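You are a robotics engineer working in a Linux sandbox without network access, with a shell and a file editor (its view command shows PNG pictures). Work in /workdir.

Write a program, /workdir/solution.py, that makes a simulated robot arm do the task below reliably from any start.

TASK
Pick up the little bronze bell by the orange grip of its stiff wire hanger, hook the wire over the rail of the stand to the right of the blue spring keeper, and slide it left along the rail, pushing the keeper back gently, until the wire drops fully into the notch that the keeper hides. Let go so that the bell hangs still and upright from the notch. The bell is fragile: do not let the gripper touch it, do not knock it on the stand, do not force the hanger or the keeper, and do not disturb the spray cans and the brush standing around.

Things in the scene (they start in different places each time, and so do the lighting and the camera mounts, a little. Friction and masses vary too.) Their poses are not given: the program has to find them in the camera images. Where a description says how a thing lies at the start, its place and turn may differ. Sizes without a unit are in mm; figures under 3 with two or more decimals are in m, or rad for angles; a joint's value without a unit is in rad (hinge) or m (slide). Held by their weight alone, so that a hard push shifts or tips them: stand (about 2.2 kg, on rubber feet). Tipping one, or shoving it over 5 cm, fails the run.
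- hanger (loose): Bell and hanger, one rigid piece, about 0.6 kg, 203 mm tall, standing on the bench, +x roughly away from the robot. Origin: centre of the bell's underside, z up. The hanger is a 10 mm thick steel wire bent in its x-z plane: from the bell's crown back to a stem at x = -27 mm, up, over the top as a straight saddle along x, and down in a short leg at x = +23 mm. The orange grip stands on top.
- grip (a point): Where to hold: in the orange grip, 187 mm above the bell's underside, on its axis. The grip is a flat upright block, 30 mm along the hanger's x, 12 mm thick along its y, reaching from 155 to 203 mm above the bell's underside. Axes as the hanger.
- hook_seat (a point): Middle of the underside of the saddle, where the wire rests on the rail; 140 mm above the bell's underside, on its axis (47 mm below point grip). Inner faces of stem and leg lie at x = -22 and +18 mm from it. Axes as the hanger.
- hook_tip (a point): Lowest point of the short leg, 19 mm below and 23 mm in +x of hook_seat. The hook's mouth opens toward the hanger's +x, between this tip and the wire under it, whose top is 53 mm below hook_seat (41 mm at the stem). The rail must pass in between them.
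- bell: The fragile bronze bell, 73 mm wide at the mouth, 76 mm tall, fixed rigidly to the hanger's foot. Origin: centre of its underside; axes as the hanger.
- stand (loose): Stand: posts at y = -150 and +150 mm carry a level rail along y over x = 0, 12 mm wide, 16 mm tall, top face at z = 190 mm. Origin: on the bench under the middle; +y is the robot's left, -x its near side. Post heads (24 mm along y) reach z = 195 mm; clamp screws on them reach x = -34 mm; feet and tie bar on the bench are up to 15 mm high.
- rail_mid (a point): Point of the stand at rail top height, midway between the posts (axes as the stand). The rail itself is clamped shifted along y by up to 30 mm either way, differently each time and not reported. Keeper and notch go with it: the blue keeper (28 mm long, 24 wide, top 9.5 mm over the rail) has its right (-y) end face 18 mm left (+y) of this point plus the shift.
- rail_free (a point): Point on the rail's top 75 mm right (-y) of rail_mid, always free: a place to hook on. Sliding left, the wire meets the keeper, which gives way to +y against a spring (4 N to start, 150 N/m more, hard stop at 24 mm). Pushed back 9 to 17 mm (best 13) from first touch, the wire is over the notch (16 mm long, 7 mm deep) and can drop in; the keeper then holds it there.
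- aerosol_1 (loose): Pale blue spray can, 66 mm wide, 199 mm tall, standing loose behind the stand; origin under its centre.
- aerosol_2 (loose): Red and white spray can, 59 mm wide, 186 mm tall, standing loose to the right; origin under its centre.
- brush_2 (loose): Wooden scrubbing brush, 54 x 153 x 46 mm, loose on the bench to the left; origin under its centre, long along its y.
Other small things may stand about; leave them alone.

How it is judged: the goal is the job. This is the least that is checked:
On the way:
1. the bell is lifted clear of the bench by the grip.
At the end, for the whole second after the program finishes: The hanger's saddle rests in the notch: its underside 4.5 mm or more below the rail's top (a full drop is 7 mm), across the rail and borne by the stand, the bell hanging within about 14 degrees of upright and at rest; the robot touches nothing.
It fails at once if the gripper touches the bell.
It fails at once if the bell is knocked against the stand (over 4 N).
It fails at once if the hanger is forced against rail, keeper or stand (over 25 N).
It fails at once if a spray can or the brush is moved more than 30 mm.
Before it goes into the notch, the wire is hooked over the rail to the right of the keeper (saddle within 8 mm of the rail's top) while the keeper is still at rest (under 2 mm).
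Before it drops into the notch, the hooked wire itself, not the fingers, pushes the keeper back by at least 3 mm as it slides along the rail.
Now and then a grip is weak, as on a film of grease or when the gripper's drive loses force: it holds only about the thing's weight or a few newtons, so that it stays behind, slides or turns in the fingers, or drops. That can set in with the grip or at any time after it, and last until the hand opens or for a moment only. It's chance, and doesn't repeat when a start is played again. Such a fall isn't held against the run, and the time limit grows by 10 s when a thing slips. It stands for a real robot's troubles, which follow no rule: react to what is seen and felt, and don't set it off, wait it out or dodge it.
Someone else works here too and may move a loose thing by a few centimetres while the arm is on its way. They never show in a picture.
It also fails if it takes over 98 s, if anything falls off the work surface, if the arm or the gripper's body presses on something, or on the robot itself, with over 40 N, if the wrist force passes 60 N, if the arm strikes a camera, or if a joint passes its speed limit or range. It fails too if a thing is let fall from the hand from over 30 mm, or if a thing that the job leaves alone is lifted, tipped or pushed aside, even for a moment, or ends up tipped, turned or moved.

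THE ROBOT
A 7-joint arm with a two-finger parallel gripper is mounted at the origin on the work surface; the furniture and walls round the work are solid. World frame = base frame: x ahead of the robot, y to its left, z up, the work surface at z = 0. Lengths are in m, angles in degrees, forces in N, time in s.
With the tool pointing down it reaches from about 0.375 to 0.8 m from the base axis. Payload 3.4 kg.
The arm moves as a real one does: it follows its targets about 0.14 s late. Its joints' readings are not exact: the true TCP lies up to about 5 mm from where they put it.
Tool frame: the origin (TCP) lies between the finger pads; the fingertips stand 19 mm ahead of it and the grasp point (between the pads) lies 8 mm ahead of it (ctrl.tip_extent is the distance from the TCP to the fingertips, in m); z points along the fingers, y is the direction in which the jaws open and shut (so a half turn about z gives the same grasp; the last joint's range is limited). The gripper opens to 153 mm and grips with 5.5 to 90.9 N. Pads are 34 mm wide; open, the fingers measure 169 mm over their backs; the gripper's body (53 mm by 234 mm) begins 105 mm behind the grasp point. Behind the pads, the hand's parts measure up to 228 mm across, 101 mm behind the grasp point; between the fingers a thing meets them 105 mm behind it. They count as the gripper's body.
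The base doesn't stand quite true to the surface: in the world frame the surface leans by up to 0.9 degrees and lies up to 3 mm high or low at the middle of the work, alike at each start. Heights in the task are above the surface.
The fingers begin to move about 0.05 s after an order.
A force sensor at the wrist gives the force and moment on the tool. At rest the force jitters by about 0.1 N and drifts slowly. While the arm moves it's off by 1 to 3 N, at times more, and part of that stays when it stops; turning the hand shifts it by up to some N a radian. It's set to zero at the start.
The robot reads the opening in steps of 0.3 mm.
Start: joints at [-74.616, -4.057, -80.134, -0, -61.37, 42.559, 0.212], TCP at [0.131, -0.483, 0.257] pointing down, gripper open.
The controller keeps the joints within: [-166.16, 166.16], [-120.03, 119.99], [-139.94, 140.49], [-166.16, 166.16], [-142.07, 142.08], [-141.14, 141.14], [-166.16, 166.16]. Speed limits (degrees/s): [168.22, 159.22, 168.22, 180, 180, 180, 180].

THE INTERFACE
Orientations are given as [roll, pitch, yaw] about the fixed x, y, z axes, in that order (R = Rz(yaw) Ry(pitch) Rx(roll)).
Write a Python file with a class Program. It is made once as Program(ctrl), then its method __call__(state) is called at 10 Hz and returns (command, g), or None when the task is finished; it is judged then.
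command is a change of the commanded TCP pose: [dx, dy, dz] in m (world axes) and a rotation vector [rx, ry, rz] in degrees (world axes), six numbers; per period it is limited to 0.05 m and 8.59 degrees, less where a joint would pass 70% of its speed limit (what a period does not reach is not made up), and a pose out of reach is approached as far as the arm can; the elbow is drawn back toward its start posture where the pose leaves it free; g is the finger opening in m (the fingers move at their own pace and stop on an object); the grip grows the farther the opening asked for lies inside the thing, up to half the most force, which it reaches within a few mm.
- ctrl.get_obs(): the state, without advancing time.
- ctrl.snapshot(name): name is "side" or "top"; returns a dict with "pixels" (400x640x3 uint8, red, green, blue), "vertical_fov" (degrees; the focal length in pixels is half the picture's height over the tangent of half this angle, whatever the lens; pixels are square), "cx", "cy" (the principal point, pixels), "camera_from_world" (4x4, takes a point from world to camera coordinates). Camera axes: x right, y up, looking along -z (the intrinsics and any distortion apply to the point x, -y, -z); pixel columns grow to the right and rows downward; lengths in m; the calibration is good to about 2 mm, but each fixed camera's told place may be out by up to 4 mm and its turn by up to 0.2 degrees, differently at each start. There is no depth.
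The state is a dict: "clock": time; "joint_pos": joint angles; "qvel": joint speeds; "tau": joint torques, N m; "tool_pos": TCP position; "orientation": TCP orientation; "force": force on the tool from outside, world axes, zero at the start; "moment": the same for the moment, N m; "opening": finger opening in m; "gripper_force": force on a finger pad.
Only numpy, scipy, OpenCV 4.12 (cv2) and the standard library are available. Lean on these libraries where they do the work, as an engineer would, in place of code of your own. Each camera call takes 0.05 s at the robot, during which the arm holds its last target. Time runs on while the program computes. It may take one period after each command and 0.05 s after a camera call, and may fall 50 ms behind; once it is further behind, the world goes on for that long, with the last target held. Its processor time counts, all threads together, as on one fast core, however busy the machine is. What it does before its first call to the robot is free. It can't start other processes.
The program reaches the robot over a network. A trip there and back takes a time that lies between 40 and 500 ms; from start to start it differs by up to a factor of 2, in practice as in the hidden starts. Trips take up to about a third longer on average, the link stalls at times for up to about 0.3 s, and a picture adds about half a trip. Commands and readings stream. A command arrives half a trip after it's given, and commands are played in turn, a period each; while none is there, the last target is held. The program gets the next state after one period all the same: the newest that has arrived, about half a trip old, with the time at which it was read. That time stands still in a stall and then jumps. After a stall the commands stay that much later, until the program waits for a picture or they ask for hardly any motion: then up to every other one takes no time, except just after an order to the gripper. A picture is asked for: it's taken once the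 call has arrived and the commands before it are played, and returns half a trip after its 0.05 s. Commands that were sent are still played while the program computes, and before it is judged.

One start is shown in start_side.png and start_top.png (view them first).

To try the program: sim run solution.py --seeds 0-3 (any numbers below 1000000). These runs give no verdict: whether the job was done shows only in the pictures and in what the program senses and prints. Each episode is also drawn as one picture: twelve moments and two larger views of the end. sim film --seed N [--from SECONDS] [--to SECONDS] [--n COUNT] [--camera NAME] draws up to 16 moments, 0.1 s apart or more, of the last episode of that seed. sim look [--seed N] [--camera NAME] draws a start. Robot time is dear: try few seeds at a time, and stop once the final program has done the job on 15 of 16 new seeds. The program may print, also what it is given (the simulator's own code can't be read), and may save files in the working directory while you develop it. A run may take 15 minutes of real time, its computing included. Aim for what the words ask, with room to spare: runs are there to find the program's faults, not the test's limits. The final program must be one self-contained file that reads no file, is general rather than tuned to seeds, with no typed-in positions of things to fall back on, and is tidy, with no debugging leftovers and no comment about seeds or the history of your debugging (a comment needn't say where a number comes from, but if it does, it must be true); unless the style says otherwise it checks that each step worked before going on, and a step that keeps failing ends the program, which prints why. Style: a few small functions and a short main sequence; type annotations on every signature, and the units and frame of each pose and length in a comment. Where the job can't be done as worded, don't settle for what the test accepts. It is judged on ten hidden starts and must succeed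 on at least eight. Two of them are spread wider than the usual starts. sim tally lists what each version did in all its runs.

View /workdir/start_side.png

View /workdir/start_top.png

```bash
cd /workdir; ls -la; sim --help; sim run --help; sim film --help; sim look --help; python3 -V; nproc
```

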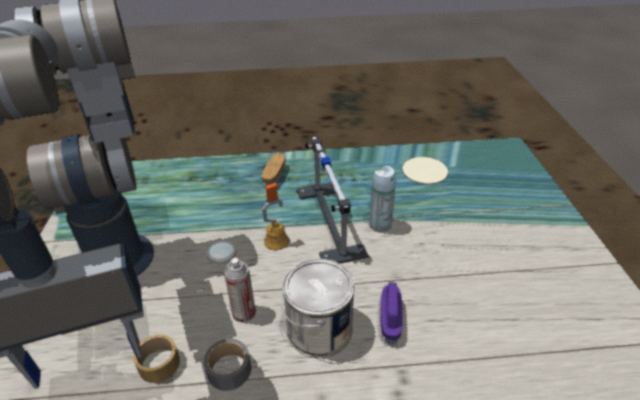

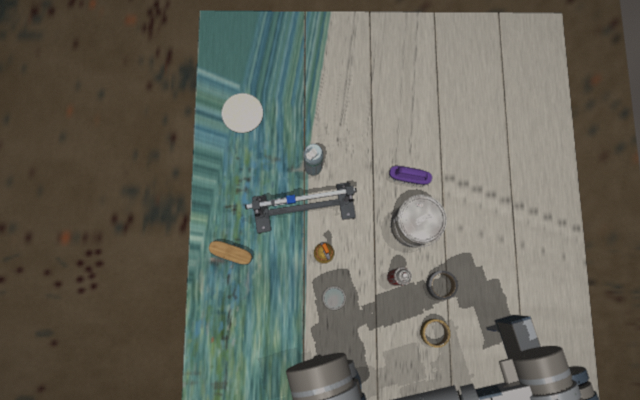

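```text
total 676
drwxr-xr-x  3 agent agent   4096 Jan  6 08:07 .
drwxr-xr-x 23 root  root    4096 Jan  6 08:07 ..
drwxr-xr-x  2 agent agent   4096 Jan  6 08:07 pics
-rw-r--r--  1 agent agent 362830 Jan  1  1970 start_side.png
-rw-r--r--  1 agent agent 311640 Jan  1  1970 start_top.png
usage: sim [-h] {run,look,film,tally} ...

positional arguments:
  {run,look,film,tally}

options:
  -h, --help            show this help message and exit
usage: sim run [-h] [--seeds SEEDS] [--film] program

positional arguments:
  program

options:
  -h, --help     show this help message and exit
  --seeds SEEDS
  --film
usage: sim film [-h] [--seed SEED] [--from START] [--to STOP] [--n N]
                [--camera CAMERA]

options:
  -h, --help       show this help message and exit
  --seed SEED
  --from START
  --to STOP
  --n N
  --camera CAMERA
usage: sim look [-h] [--seed SEED] [--camera CAMERA]

options:
  -h, --help       show this help message and exit
  --seed SEED
  --camera CAMERA
Python 3.13.15
4
```

```bash
cd /workdir; for s in 1 2; do sim look --seed $s; done; ls pics; sim tally; python3 -c "
import cv2
for n,(x,y) in (('side',(240,120)),('top',(230,150))):
    im=cv2.imread(f'start_{n}.png'); print(im.shape)
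    cv2.imwrite(f'/tmp/z_{n}.png',cv2.resize(im[y:y+150,x:x+160],None,fx=6,fy=6,interpolation=cv2.INTER_CUBIC))
a=cv2.imread('/tmp/z_side.png');b=cv2.imread('/tmp/z_top.png');cv2.imwrite('/tmp/z.png',cv2.hconcat([a,b]))"
```

View /tmp/z.png

```text
picture: /workdir/pics/look_1.png
picture: /workdir/pics/look_2.png
look_1.png
look_2.png
no runs yet
(400, 640, 3)
(400, 640, 3)
```

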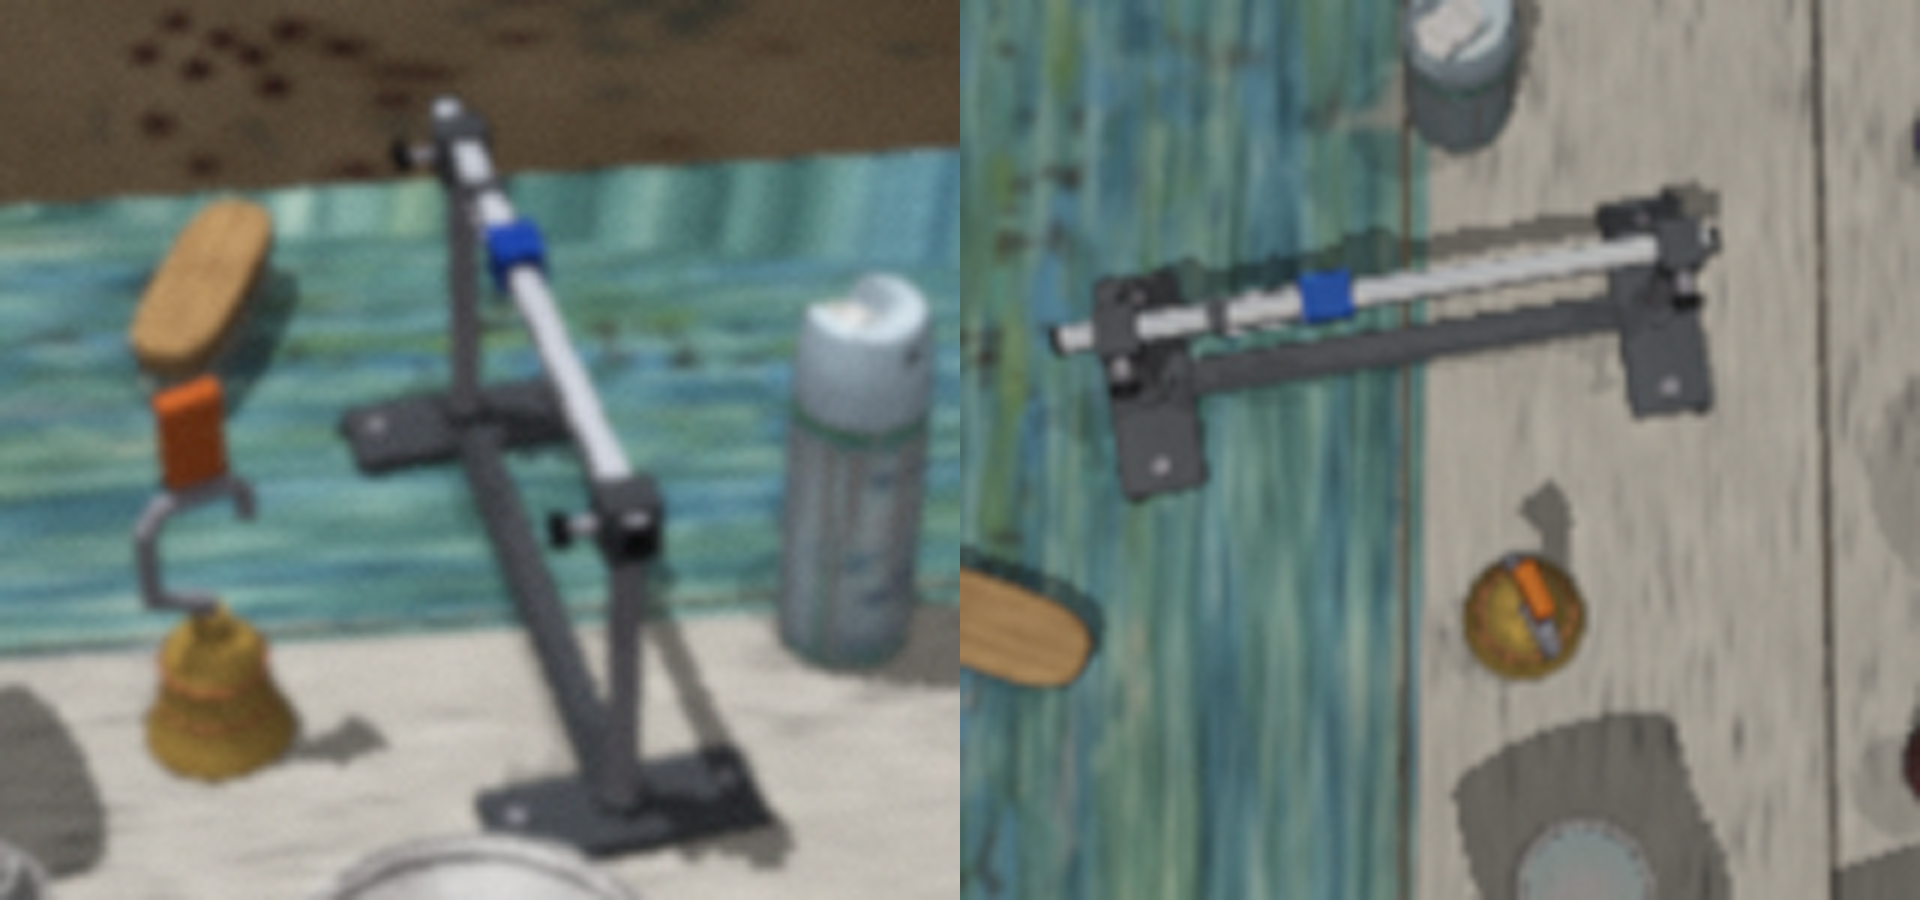

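View /workdir/pics/look_1.png

View /workdir/pics/look_2.png

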